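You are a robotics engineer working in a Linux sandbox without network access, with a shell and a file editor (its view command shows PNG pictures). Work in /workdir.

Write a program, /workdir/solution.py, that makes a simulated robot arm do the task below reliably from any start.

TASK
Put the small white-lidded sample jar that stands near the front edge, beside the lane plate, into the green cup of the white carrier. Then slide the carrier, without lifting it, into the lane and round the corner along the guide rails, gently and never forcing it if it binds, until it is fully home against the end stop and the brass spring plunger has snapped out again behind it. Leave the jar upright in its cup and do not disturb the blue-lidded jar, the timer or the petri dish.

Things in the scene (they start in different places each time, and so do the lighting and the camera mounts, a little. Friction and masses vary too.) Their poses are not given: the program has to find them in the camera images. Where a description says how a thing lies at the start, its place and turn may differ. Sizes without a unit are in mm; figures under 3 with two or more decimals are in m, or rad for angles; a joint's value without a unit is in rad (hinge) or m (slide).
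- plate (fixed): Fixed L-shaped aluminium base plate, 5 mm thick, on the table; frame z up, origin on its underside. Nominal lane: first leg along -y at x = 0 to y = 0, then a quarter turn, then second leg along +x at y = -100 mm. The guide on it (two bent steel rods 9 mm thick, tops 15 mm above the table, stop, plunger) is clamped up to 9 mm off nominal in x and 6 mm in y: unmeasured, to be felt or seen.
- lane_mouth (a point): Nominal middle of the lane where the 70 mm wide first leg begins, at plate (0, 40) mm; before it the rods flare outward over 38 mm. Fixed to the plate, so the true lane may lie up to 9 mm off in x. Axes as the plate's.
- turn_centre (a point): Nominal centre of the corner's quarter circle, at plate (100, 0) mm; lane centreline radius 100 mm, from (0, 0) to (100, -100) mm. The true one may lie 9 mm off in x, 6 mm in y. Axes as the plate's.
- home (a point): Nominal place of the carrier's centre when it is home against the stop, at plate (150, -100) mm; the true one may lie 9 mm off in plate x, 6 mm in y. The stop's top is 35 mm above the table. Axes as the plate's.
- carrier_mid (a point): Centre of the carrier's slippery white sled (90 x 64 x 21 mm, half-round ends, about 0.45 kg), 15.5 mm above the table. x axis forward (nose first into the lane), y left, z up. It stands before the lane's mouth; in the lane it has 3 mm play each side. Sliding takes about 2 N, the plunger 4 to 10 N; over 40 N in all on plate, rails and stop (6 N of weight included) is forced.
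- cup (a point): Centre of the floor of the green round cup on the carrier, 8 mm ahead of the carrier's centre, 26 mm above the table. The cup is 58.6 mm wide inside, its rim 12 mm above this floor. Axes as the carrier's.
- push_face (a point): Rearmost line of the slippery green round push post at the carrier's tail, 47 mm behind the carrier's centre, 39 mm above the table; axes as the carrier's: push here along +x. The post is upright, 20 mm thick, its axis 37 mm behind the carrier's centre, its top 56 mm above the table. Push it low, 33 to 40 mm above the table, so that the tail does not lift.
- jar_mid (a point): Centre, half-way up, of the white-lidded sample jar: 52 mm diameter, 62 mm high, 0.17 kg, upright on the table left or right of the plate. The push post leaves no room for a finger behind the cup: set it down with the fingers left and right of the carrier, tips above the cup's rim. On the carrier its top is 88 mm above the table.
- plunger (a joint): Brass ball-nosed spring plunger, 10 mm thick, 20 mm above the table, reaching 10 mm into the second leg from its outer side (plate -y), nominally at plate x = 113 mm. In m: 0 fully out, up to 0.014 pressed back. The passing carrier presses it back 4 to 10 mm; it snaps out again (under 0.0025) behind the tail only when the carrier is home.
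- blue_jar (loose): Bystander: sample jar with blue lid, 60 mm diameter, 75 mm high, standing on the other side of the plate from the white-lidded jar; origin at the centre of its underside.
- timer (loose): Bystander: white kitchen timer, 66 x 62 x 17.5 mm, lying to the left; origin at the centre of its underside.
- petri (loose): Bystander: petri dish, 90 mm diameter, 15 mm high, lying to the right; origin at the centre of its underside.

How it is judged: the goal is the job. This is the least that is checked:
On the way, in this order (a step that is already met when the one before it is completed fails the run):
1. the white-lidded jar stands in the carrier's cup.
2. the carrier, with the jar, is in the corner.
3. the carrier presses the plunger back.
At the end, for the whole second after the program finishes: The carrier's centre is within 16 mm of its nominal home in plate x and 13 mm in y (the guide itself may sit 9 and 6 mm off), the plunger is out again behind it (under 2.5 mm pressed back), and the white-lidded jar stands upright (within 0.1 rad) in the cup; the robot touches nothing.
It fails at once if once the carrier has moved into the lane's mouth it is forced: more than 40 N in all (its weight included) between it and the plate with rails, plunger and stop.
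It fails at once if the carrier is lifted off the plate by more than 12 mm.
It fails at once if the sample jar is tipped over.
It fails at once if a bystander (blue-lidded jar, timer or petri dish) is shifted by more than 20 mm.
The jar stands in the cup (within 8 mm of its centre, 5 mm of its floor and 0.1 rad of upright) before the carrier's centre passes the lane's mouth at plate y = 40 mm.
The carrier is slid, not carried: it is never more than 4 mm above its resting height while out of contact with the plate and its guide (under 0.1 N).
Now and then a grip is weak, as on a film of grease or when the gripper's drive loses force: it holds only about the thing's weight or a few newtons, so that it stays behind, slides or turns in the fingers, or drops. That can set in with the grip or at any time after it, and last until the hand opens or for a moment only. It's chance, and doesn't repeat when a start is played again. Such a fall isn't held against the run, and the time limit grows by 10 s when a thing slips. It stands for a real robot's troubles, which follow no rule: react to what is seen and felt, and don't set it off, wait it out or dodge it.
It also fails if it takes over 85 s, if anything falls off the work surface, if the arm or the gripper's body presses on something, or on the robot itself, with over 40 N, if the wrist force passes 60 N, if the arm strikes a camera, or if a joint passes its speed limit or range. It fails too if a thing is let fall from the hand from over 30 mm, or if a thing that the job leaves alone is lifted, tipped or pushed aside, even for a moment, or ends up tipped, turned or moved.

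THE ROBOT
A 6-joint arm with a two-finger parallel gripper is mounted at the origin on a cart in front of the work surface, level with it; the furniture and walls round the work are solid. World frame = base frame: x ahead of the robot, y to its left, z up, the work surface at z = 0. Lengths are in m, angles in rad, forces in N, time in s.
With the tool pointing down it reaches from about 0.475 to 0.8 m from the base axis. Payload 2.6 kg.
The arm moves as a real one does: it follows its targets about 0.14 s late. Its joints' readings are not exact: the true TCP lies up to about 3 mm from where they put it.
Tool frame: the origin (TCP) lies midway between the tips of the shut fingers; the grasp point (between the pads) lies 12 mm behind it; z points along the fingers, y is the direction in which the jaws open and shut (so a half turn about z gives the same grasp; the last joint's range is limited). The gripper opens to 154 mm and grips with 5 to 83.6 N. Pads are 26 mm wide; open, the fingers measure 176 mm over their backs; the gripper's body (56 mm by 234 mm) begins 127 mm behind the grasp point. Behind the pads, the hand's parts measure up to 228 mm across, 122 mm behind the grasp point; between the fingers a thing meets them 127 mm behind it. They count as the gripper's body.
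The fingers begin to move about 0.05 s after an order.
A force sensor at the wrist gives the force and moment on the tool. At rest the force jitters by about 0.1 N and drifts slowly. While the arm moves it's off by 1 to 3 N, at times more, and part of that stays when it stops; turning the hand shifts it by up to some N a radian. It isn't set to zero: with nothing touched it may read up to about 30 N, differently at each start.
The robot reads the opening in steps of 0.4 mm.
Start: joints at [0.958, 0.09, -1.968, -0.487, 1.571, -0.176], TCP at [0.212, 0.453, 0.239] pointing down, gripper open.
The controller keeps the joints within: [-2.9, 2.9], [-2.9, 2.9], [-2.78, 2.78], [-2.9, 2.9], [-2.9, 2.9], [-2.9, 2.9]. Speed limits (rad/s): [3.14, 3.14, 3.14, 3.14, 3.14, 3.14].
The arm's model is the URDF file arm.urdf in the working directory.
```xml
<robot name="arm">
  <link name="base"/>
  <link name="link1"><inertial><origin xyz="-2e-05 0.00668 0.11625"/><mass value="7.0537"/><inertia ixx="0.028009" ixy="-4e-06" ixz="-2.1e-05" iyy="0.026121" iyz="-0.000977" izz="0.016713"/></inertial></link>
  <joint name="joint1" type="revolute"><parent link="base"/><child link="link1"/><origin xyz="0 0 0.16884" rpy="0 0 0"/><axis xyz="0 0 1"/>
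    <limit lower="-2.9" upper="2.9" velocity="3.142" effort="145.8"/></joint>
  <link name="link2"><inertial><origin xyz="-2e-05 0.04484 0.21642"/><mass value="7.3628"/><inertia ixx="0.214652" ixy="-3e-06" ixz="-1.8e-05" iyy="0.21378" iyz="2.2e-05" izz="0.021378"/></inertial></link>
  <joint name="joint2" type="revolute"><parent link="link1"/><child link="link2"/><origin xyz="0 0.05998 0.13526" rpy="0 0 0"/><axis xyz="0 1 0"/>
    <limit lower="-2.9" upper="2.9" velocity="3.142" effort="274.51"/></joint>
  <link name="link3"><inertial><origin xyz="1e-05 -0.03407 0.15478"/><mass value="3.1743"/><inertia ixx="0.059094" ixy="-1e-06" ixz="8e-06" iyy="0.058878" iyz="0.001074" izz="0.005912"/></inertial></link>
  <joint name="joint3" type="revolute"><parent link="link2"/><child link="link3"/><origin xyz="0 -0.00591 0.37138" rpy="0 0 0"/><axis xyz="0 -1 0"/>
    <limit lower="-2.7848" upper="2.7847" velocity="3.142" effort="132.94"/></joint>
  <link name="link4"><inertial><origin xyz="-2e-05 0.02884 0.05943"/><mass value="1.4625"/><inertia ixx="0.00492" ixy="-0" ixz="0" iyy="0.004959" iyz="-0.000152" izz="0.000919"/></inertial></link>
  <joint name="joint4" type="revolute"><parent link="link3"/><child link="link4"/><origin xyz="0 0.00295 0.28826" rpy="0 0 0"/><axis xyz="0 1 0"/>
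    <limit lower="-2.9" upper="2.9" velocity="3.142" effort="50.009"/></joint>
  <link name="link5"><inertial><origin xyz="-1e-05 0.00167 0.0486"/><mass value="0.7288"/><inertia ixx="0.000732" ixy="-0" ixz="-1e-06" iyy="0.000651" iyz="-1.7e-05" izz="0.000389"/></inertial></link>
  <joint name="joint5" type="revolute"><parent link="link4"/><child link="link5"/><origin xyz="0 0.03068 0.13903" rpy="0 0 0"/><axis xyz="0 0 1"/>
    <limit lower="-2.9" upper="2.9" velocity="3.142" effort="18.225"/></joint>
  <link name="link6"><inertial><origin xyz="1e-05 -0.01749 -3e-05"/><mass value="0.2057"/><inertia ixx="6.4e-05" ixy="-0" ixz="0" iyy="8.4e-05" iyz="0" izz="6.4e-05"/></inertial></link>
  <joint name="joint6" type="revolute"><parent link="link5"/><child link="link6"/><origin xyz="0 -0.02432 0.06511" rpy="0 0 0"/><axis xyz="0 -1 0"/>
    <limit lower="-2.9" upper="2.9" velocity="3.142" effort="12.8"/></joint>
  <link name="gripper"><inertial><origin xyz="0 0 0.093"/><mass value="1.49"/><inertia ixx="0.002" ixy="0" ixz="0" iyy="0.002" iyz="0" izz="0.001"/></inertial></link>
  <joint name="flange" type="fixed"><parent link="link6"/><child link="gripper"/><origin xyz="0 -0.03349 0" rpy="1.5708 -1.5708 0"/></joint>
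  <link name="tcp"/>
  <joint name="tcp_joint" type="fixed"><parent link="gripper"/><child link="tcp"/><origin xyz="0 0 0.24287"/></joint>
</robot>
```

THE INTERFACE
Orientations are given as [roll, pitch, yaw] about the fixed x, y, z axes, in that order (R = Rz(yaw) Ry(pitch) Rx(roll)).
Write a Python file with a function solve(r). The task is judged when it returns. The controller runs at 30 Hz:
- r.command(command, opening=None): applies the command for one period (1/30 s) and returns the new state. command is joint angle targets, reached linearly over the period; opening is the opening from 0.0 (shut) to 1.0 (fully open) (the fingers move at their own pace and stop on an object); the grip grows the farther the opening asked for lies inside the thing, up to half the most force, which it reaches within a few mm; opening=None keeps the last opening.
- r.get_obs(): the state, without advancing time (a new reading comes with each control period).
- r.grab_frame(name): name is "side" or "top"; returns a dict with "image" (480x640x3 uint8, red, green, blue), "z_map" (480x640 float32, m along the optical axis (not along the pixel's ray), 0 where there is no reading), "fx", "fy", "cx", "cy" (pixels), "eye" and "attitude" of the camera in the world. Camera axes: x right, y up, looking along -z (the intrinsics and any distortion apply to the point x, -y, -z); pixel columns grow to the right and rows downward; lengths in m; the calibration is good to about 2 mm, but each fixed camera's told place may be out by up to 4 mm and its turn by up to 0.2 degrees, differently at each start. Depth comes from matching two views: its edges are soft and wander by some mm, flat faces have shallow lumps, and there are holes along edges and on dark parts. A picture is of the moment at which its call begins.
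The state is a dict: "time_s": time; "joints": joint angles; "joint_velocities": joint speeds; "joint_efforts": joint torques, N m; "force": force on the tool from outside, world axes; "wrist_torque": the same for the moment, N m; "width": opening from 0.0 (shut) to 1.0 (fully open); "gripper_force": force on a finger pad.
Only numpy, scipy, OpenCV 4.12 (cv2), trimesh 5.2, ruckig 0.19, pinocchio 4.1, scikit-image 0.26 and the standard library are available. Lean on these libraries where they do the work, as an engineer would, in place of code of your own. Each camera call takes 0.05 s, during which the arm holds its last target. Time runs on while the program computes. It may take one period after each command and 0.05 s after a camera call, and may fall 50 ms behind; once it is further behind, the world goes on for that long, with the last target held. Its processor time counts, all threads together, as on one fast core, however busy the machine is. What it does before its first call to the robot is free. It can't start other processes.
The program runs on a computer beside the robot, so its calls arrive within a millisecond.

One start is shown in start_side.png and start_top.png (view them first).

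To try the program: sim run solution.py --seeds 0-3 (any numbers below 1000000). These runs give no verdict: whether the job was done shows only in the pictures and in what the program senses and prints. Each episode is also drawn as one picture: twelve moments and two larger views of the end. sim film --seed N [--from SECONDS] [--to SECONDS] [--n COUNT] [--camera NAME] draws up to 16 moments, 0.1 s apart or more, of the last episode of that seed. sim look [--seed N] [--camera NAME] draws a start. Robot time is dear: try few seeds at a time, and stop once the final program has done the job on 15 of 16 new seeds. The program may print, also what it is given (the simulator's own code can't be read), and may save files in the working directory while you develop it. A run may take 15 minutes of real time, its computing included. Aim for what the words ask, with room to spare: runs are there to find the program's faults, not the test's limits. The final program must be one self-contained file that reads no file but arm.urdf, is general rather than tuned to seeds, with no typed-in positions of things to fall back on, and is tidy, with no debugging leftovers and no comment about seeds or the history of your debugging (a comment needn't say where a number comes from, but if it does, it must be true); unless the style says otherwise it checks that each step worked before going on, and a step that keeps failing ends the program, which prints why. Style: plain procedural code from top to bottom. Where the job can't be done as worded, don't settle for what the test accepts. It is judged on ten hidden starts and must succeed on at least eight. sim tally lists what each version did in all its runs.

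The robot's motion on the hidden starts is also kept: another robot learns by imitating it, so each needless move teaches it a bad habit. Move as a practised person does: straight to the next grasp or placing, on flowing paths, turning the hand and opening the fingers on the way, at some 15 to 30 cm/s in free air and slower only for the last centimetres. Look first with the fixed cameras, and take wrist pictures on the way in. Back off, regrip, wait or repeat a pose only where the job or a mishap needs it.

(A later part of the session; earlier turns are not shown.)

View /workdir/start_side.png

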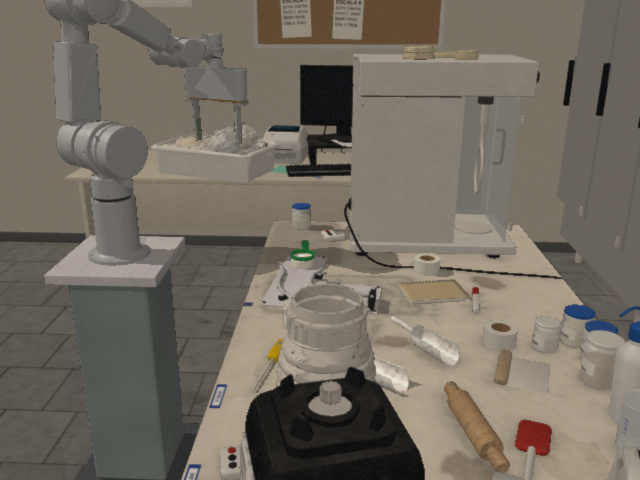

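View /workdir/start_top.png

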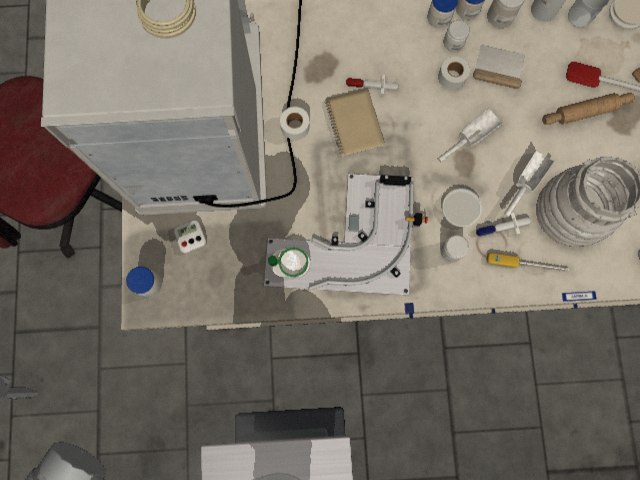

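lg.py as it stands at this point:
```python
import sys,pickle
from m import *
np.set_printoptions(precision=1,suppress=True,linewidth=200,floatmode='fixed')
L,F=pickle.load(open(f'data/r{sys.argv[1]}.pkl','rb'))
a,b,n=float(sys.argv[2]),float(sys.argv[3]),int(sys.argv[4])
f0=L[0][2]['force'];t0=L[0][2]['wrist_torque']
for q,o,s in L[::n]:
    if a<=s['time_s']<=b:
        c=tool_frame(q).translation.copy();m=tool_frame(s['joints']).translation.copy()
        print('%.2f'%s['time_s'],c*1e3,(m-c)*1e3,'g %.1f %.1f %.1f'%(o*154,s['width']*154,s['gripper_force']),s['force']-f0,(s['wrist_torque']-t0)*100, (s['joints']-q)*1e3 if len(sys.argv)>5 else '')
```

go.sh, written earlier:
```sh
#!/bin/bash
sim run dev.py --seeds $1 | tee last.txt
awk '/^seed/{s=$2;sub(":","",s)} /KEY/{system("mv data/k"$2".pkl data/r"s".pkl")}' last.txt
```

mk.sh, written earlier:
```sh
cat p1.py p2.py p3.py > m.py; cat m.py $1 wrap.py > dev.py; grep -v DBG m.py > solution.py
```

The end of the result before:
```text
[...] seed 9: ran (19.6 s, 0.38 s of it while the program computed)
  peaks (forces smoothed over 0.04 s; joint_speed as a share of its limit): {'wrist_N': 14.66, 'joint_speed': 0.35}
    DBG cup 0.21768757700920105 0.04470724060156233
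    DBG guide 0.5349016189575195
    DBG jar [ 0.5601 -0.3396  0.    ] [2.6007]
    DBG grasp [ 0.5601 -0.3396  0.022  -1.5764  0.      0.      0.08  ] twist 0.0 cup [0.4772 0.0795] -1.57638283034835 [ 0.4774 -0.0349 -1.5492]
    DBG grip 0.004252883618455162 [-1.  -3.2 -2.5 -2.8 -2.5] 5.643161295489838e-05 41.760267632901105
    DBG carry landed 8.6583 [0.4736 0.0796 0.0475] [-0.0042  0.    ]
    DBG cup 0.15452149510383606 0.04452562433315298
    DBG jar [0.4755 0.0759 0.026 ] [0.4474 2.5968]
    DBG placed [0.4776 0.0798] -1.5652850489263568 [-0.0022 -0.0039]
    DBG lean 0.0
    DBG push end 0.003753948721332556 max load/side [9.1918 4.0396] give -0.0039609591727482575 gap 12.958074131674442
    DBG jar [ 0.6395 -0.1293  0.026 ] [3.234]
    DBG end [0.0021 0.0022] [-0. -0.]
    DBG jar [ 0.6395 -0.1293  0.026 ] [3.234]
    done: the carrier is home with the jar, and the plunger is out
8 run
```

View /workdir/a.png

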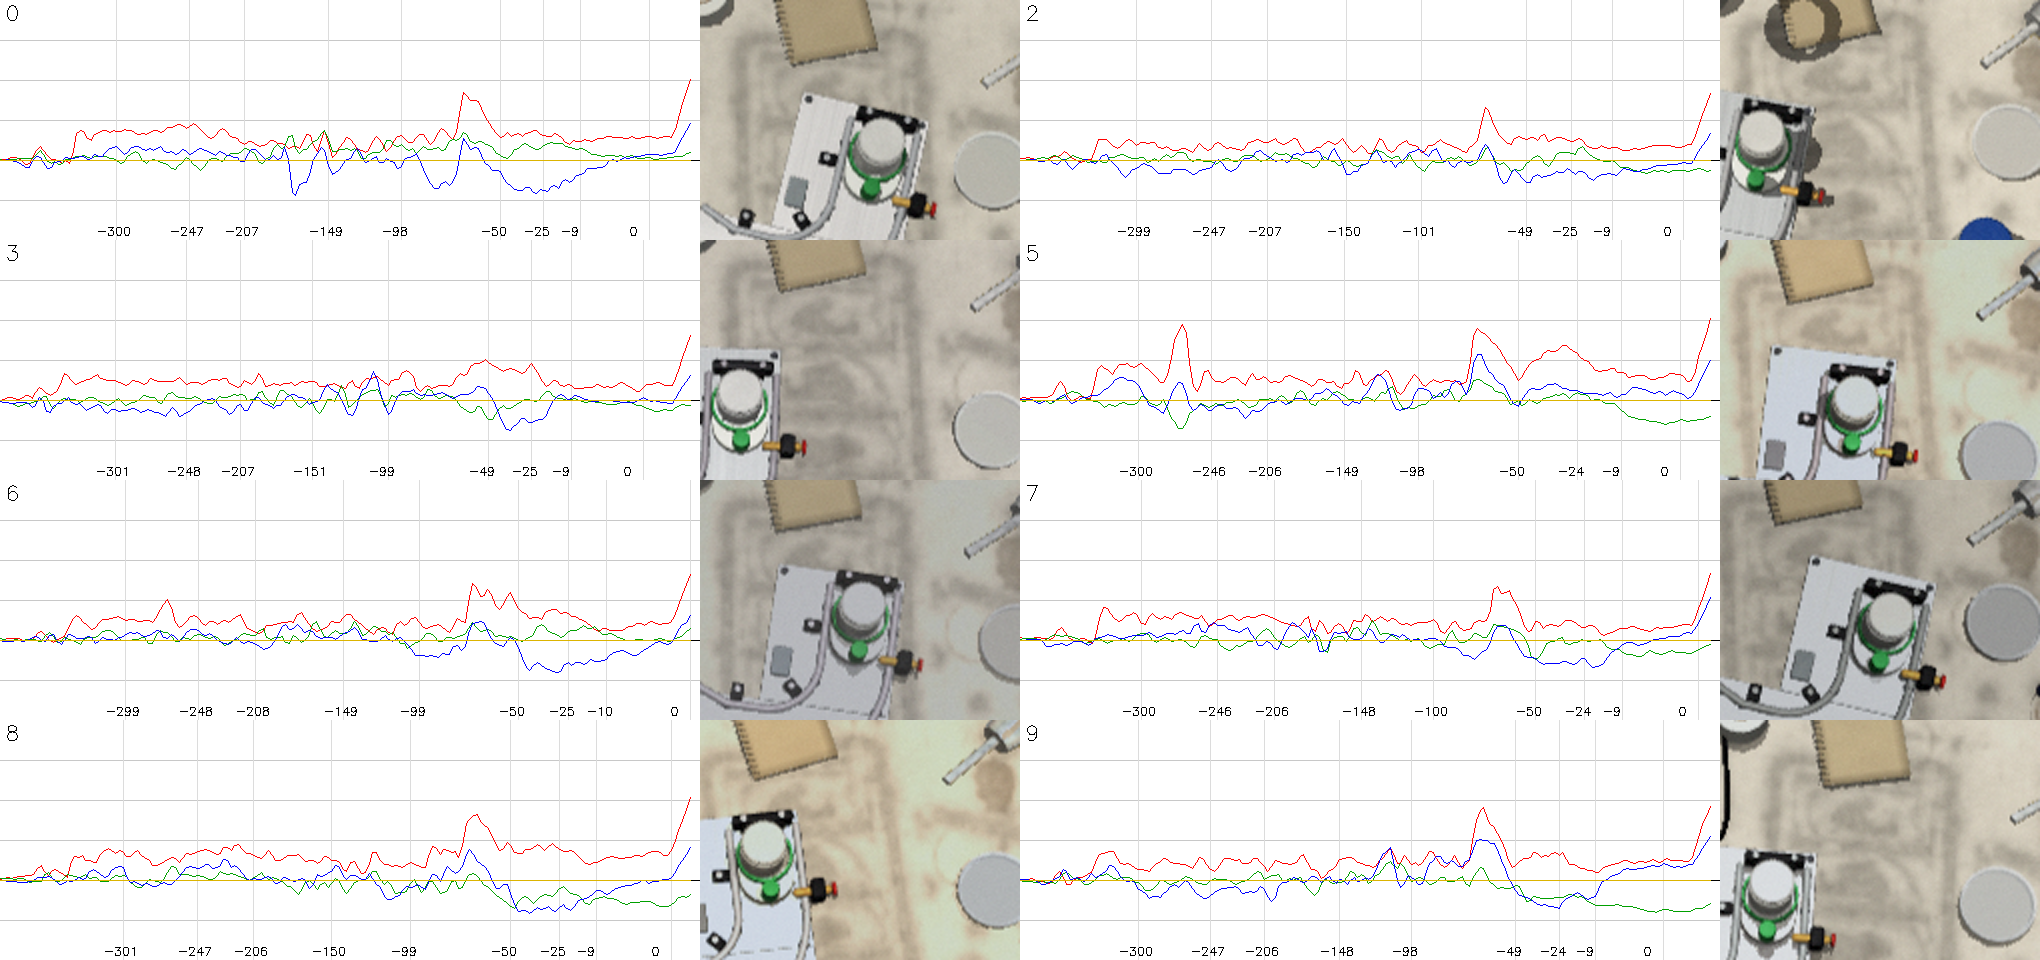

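```bash
cd /workdir; python3 lg.py 9 7.7 9.0 2 | cut -c1-100
cat > inj.py <<'E'

_s0=solve
def solve(r):
    key=int(abs(r.get_obs()['force'][0])*1e6)%1000000
    mode,val=PLAN[key]; print('INJECT',mode,val)
    st={'t':None,'done':False}
    global carry_to_cup
    if mode=='rim':
        c0=carry_to_cup
        carry_to_cup=lambda a,c,h:c0(a,c+np.array(val),h)
    class W:
        def get_obs(s): return r.get_obs()
        def grab_frame(s,n): return r.grab_frame(n)
        def command(s,q,o=None):
            on=mode!='rim' and st['t'] is not None and not st['done'] and r.get_obs()['time_s']>st['t']+val
            if on and o>0.36: st['done']=True; on=False
            if on and mode=='drop' and r.get_obs()['time_s']<st['t']+val+.3: o=.0525/.154
            x=dict(r.command(q,o))
            if st['t'] is None and x['gripper_force']>30: st['t']=x['time_s']
            if on and mode=='weak': x['gripper_force']=min(x['gripper_force'],4)
            return x
    _s0(W())
PLAN={873716:('rim',(0.0,-0.008)),836921:('weak',1.0),214557:('weak',1.0),615672:('drop',1.5),285766:('drop',0.7),914837:('weak',0.5)}
E
sh mk.sh inj.py && ./go.sh 0-3,5,6 | grep -vE "KEY|printed|DBG (cup|guide|lean)"
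```

```text
7.72 [473.0  79.5  69.9] [  3.0 -11.3   7.9] g 42.0 50.4 41.8 [-4.8  0.9 -1.3] [ 1.9 21.5  3.0] 
7.79 [473.0  79.6  66.6] [ 3.9 -6.1 10.6] g 42.0 50.4 41.8 [-2.7  1.3 -0.2] [6.5 1.2 2.1] 
7.86 [473.0  79.6  63.4] [ 2.5 -3.8  9.7] g 42.0 50.4 41.8 [-3.2  0.6 -3.4] [-6.6 13.0  3.1] 
7.92 [473.0  79.6  60.4] [ 1.1 -2.5  8.0] g 42.0 50.4 41.8 [-4.2  0.4 -2.5] [-8.3 14.6  3.4] 
7.99 [473.0  79.6  57.7] [ 0.7 -1.8  6.8] g 42.0 50.4 41.8 [-3.7  0.3 -1.9] [-11.6  10.1   2.0] 
8.06 [473.0  79.6  55.4] [ 0.5 -1.2  5.7] g 42.0 50.4 41.8 [-2.9  0.3 -1.8] [-11.2   9.8   4.2] 
8.12 [473.0  79.6  53.4] [ 0.3 -0.9  4.8] g 42.0 50.4 41.8 [-3.9  0.1 -1.6] [-9.1 11.9  4.0] 
8.19 [473.0  79.6  51.8] [ 0.2 -0.6  3.9] g 42.0 50.4 41.8 [-3.2 -0.7 -2.2] [-9.5  9.3  3.3] 
8.26 [473.0  79.6  50.6] [ 0.1 -0.3  3.0] g 42.0 50.4 41.8 [-3.1 -0.5 -1.6] [-9.3 10.5  4.3] 
8.32 [473.0  79.6  49.6] [ 0.0 -0.2  2.3] g 42.0 50.4 41.8 [-3.8 -0.1 -1.9] [-9.2 10.8  4.2] 
8.39 [473.0  79.6  48.6] [ 0.1 -0.1  2.1] g 42.0 50.4 41.8 [-3.9 -0.2 -2.2] [-11.4  10.0   3.6] 
8.46 [473.0  79.6  47.7] [ 0.2 -0.0  2.0] g 42.0 50.4 41.8 [-3.8 -0.1 -2.1] [-10.6  10.6   3.4] 
8.53 [473.0  79.6  46.8] [0.2 0.0 2.0] g 42.0 50.4 41.8 [-4.2 -0.3 -1.3] [-10.8   9.6   2.8] 
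8.59 [473.0  79.6  45.8] [0.1 0.0 2.0] g 42.0 50.4 41.8 [-4.3  0.1 -1.5] [-10.4   9.7   3.5] 
8.66 [473.0  79.6  48.0] [ 0.6 -0.0 -0.5] g 42.0 50.4 41.7 [-6.5  0.3  5.4] [-17.1 103.6   2.3] 
8.72 [473.0  79.6  48.0] [ 1.0  0.0 -0.5] g 47.0 50.4 41.7 [-7.5  0.1  8.3] [-16.0 133.9   0.6] 
8.79 [473.0  79.6  48.0] [ 1.1  0.0 -0.6] g 57.0 51.1 5.1 [-5.5 -0.1  4.8] [-17.6  56.6   3.0] 
8.86 [473.0  79.6  48.0] [ 0.4 -0.1 -1.2] g 67.0 55.5 0.0 [-3.8 -0.9 -0.9] [-17.6  17.4   4.0] 
8.93 [473.0  79.6  48.0] [ 0.9  0.2 -0.8] g 76.5 64.4 0.0 [-3.0  0.9  0.3] [-5.6  4.1  4.6] 
8.99 [473.0  79.6  48.0] [ 0.6 -0.1 -1.1] g 80.0 73.7 0.0 [-3.2 -0.2 -0.2] [-12.3   8.5   3.6] 
undefined set() unused {'_', 'solve'}
seed 0: ran (18.67 s, 0.38 s of it while the program computed)
  peaks (forces smoothed over 0.04 s; joint_speed as a share of its limit): {'wrist_N': 40.74, 'joint_speed': 0.65}
    INJECT rim (0.0, -0.008)
    DBG jar [0.4862 0.1879 0.    ] [2.8242]
    DBG grasp [ 0.4862  0.1879  0.022  -1.7252  0.      0.      0.08  ] twist 0.0 cup [ 0.559 -0.039] -1.7251782311407184 [ 0.5354 -0.1481 -1.8132]
    DBG grip 0.0011059227579056485 [-2.] 6.185881835648333e-05 41.79922885094129
    the jar is on the cup's rim; trying beside
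    DBG carry bumped 6.2417 [ 0.5606 -0.0465  0.0581] [-0.001   0.0002]
    the jar did not reach the cup: bumped
    DBG jar [ 0.5601 -0.0331  0.026 ] [0.8206 1.75  ]
    DBG placed [ 0.5598 -0.0398] -1.6856081564174763 [0.0003 0.0067]
    DBG push end 0.003212157116764397 max load/side [10.6303  4.229 ] give 0.022898149847310378 gap 12.958074131674442
    DBG jar [ 0.6597 -0.2808  0.026 ] [2.7225]
    DBG end [-0.005   0.0023] [ 0. -0.]
    DBG jar [ 0.6597 -0.2808  0.026 ] [2.7225]
    done: the carrier is home with the jar, and the plunger is out
seed 1: ran (25.77 s, 0.44 s of it while the program computed)
  peaks (forces smoothed over 0.04 s; joint_speed as a share of its limit): {'wrist_N': 13.04, 'joint_speed': 0.34}
    INJECT weak 1.0
    DBG jar [ 0.522  -0.2651  0.    ] [2.7754]
    DBG grasp [ 0.522  -0.2651  0.022  -1.5863  0.      0.      0.08  ] twist 0.0 cup [0.5046 0.0544] -1.586343327516297 [ 0.5059 -0.0601 -1.5046]
    DBG grip 0.004252883618455162 [0.5 1.1 1.1 1.  0.8] 5.832636179981561e-05 41.78597626978444
    DBG carry slipped 6.1333 [ 0.514  -0.155   0.0757] [ 0.0043 -0.0001]
    the jar did not reach the cup: slipped
    DBG jar [ 0.5233 -0.1113  0.005 ] [0.4436 0.4769 2.4485]
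    DBG placed [0.5046 0.0544] -1.5847128574164535 [ 0.0187 -0.1656]
    DBG grasp [ 0.5233 -0.1113  0.027  -1.5847  0.      0.      0.08  ] twist 0.0 cup [0.5046 0.0544] -1.5847128574164535 [ 0.5059 -0.0601 -1.5046]
    DBG grip 0.0020314994815966835 [0.4 1.2] 4.123733196695863e-05 41.789805130792956
    DBG carry landed 15.0917 [0.5119 0.0543 0.0485] [ 0.0064 -0.0001]
    DBG jar [0.5067 0.0521 0.026 ] [0.4002 0.5566 1.1427 2.6294]
    DBG placed [0.5047 0.0544] -1.5848218844152624 [ 0.002  -0.0023]
    DBG push end 0.001281558860087989 max load/side [8.113  4.3527] give -0.158724805951233 gap 12.958074131674442
    DBG jar [ 0.672  -0.1474  0.026 ] [0.4525 0.497  3.1694]
    DBG end [0.0018 0.002 ] [0. 0.]
    DBG jar [ 0.672  -0.1474  0.026 ] [0.4525 0.497  3.1694]
    done: the carrier is home with the jar, and the plunger is out
seed 2: ran (18.22 s, 0.4 s of it while the program computed)
  peaks (forces smoothed over 0.04 s; joint_speed as a share of its limit): {'wrist_N': 12.01, 'joint_speed': 0.47}
    INJECT weak 1.0
    DBG jar [0.5059 0.2333 0.    ] [0.3392 0.6026 2.9064]
    DBG grasp [ 0.5059  0.2333  0.022  -2.0498 -0.3     0.      0.08  ] twist -0.2999999999999998 cup [0.5462 0.0903] -1.7498499695559162 [ 0.5254 -0.0164 -1.7826]
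    DBG grip 0.0005505767236910308 [] 8.957977161264634e-05 41.799288267471866
    DBG carry slipped 5.1 [0.5297 0.1299 0.087 ] [ 0.0001 -0.    ]
    the jar did not reach the cup: slipped
    DBG jar [0.5414 0.0881 0.026 ] [1.576]
    DBG placed [0.5461 0.0905] -1.7511277886805339 [-0.0047 -0.0025]
    DBG push end 0.0016216564595897542 max load/side [8.5822 2.4602] give 0.0 gap 12.958074131674442
    DBG jar [ 0.6603 -0.1434  0.026 ] [3.2339]
    DBG end [0.0014 0.0041] [0. 0.]
    DBG jar [ 0.6603 -0.1434  0.026 ] [3.2339]
    done: the carrier is home with the jar, and the plunger is out
seed 3: ran (24.97 s, 0.43 s of it while the program computed)
  peaks (forces smoothed over 0.04 s; joint_speed as a share of its limit): {'wrist_N': 13.52, 'joint_speed': 0.35}
    INJECT drop 1.5
    DBG jar [ 0.5377 -0.3217  0.    ] [2.7995]
    DBG grasp [ 0.5377 -0.3217  0.022  -1.6833  0.      0.      0.08  ] twist 0.0 cup [0.4968 0.0811] -1.683280989493191 [ 0.4836 -0.0308 -1.6249]
    DBG grip 0.0005505767236910308 [] -2.9556258424712114e-05 41.79784658748815
    DBG carry slipped 6.8583 [ 0.5115 -0.0855  0.077 ] [-0.  0.]
    the jar did not reach the cup: slipped
    DBG jar [ 0.4808 -0.0802  0.005 ] [2.6059]
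    DBG placed [0.4968 0.0811] -1.683280989493191 [-0.016  -0.1613]
    DBG grasp [ 0.4808 -0.0802  0.027  -1.6833  0.      0.      0.08  ] twist 0.0 cup [0.4968 0.0811] -1.683280989493191 [ 0.4836 -0.0308 -1.6249]
    DBG grip 0.004067768273716954 [-0.1  0.8  0.9  2.2  3. ] 7.303251543284544e-05 41.598979009722825
    DBG carry landed 14.3167 [0.5027 0.0803 0.0492] [ 0.0041 -0.0005]
    DBG jar [0.5003 0.0793 0.026 ] [0.3033 0.5318 1.0281 2.524 ]
    DBG placed [0.4976 0.0813] -1.6823933188288756 [ 0.0027 -0.002 ]
    DBG push end 0.0003200471682548167 max load/side [9.7936 2.1628] give 0.0 gap 12.958074131674442
    DBG jar [ 0.6364 -0.1333  0.026 ] [3.023]
    DBG end [0.0004 0.006 ] [-0. -0.]
    DBG jar [ 0.6364 -0.1333  0.026 ] [3.023]
    done: the carrier is home with the jar, and the plunger is out
seed 5: ran (22.15 s, 0.42 s of it while the program computed)
  peaks (forces smoothed over 0.04 s; joint_speed as a share of its limit): {'wrist_N': 15.67, 'joint_speed': 0.43}
    INJECT drop 0.7
    DBG jar [0.482  0.1987 0.    ] [0.2977 0.5197 2.7541]
    DBG grasp [ 0.482   0.1987  0.022  -1.6143  0.      0.      0.08  ] twist 0.0 cup [ 0.522  -0.0231] -1.6143339258755722 [ 0.4959 -0.1323 -1.7225]
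    DBG grip 0.0036975375842405365 [1.5 1.1 1.7 2. ] 0.00015548508702584643 41.7497431836091
    DBG carry slipped 4.5333 [0.4926 0.1422 0.0668] [ 0.0038 -0.0002]
    the jar did not reach the cup: slipped
    DBG jar [0.4912 0.1247 0.    ] [2.7347]
    DBG placed [ 0.522  -0.0231] -1.6155551092001774 [-0.0308  0.1478]
    DBG grasp [ 0.4912  0.1247  0.022  -1.6156  0.      0.      0.08  ] twist 0.0 cup [ 0.522  -0.0231] -1.6155551092001774 [ 0.4959 -0.1323 -1.7225]
    DBG grip 0.0007356920684292353 [] 6.512966840852356e-05 41.76665074191078
    DBG carry landed 11.3833 [ 0.5266 -0.0233  0.0482] [ 0.0039 -0.0002]
    DBG jar [ 0.522  -0.0216  0.026 ] [0.1469 0.6546 2.6653]
    DBG placed [ 0.522  -0.0228] -1.618796849334919 [-0.      0.0012]
    DBG push end 0.0018543458469278962 max load/side [10.4513  3.5914] give 0.0 gap 12.958074131674442
    DBG jar [ 0.6352 -0.2493  0.026 ] [3.1382]
    DBG end [-0.0018  0.0057] [ 0. -0.]
    DBG jar [ 0.6352 -0.2493  0.026 ] [3.1382]
    done: the carrier is home with the jar, and the plunger is out
seed 6: ran (23.18 s, 0.38 s of it while the program computed)
  peaks (forces smoothed over 0.04 s; joint_speed as a share of its limit): {'wrist_N': 14.61, 'joint_speed': 0.43}
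    INJECT weak 0.5
    DBG jar [0.4743 0.1891 0.    ] [2.5369]
    DBG grasp [ 0.4743  0.1891  0.022  -1.7479  0.      0.      0.08  ] twist 0.0 cup [ 0.531 -0.055] -1.7479378197817965 [ 0.5235 -0.168  -1.6843]
    DBG grip 0.002586845515811297 [0.1 0.6 1.6] 0.00010540288369096448 41.779248978418764
    DBG carry slipped 4.325 [0.4752 0.1755 0.0458] [ 0.0027 -0.0005]
    the jar did not reach the cup: slipped
    DBG jar [0.4818 0.1523 0.    ] [0.2812 0.6506 2.5428]
    DBG placed [ 0.531  -0.0549] -1.748385094955401 [-0.0492  0.2072]
    DBG grasp [ 0.4818  0.1523  0.022  -1.7484  0.      0.      0.08  ] twist 0.0 cup [ 0.531  -0.0549] -1.748385094955401 [ 0.5235 -0.168  -1.6843]
    DBG grip 0.0011059227579056485 [-0.8] 6.47361636417903e-05 41.790130835452146
    DBG carry landed 12.5333 [ 0.5342 -0.0556  0.0483] [ 0.0016 -0.0003]
    DBG jar [ 0.5318 -0.0545  0.026 ] [0.6886 0.9283 2.2798]
    DBG placed [ 0.531  -0.0549] -1.7499377055862606 [0.0008 0.0004]
    DBG push end 0.0009063096751324162 max load/side [8.7473 3.1525] give 0.0 gap 12.958074131674442
    DBG jar [ 0.6686 -0.2792  0.026 ] [2.9279]
    DBG end [-0.0006  0.006 ] [-0.0001  0.    ]
    DBG jar [ 0.6686 -0.2792  0.026 ] [2.9279]
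    done: the carrier is home with the jar, and the plunger is out
seed 0 drawn, picture: /workdir/pics/film_30_0.png
seed 1 drawn, picture: /workdir/pics/film_30_1.png
seed 2 drawn, picture: /workdir/pics/film_30_2.png
seed 3 drawn, picture: /workdir/pics/film_30_3.png
seed 5 drawn, picture: /workdir/pics/film_30_5.png
seed 6 drawn, picture: /workdir/pics/film_30_6.png
6 run
```

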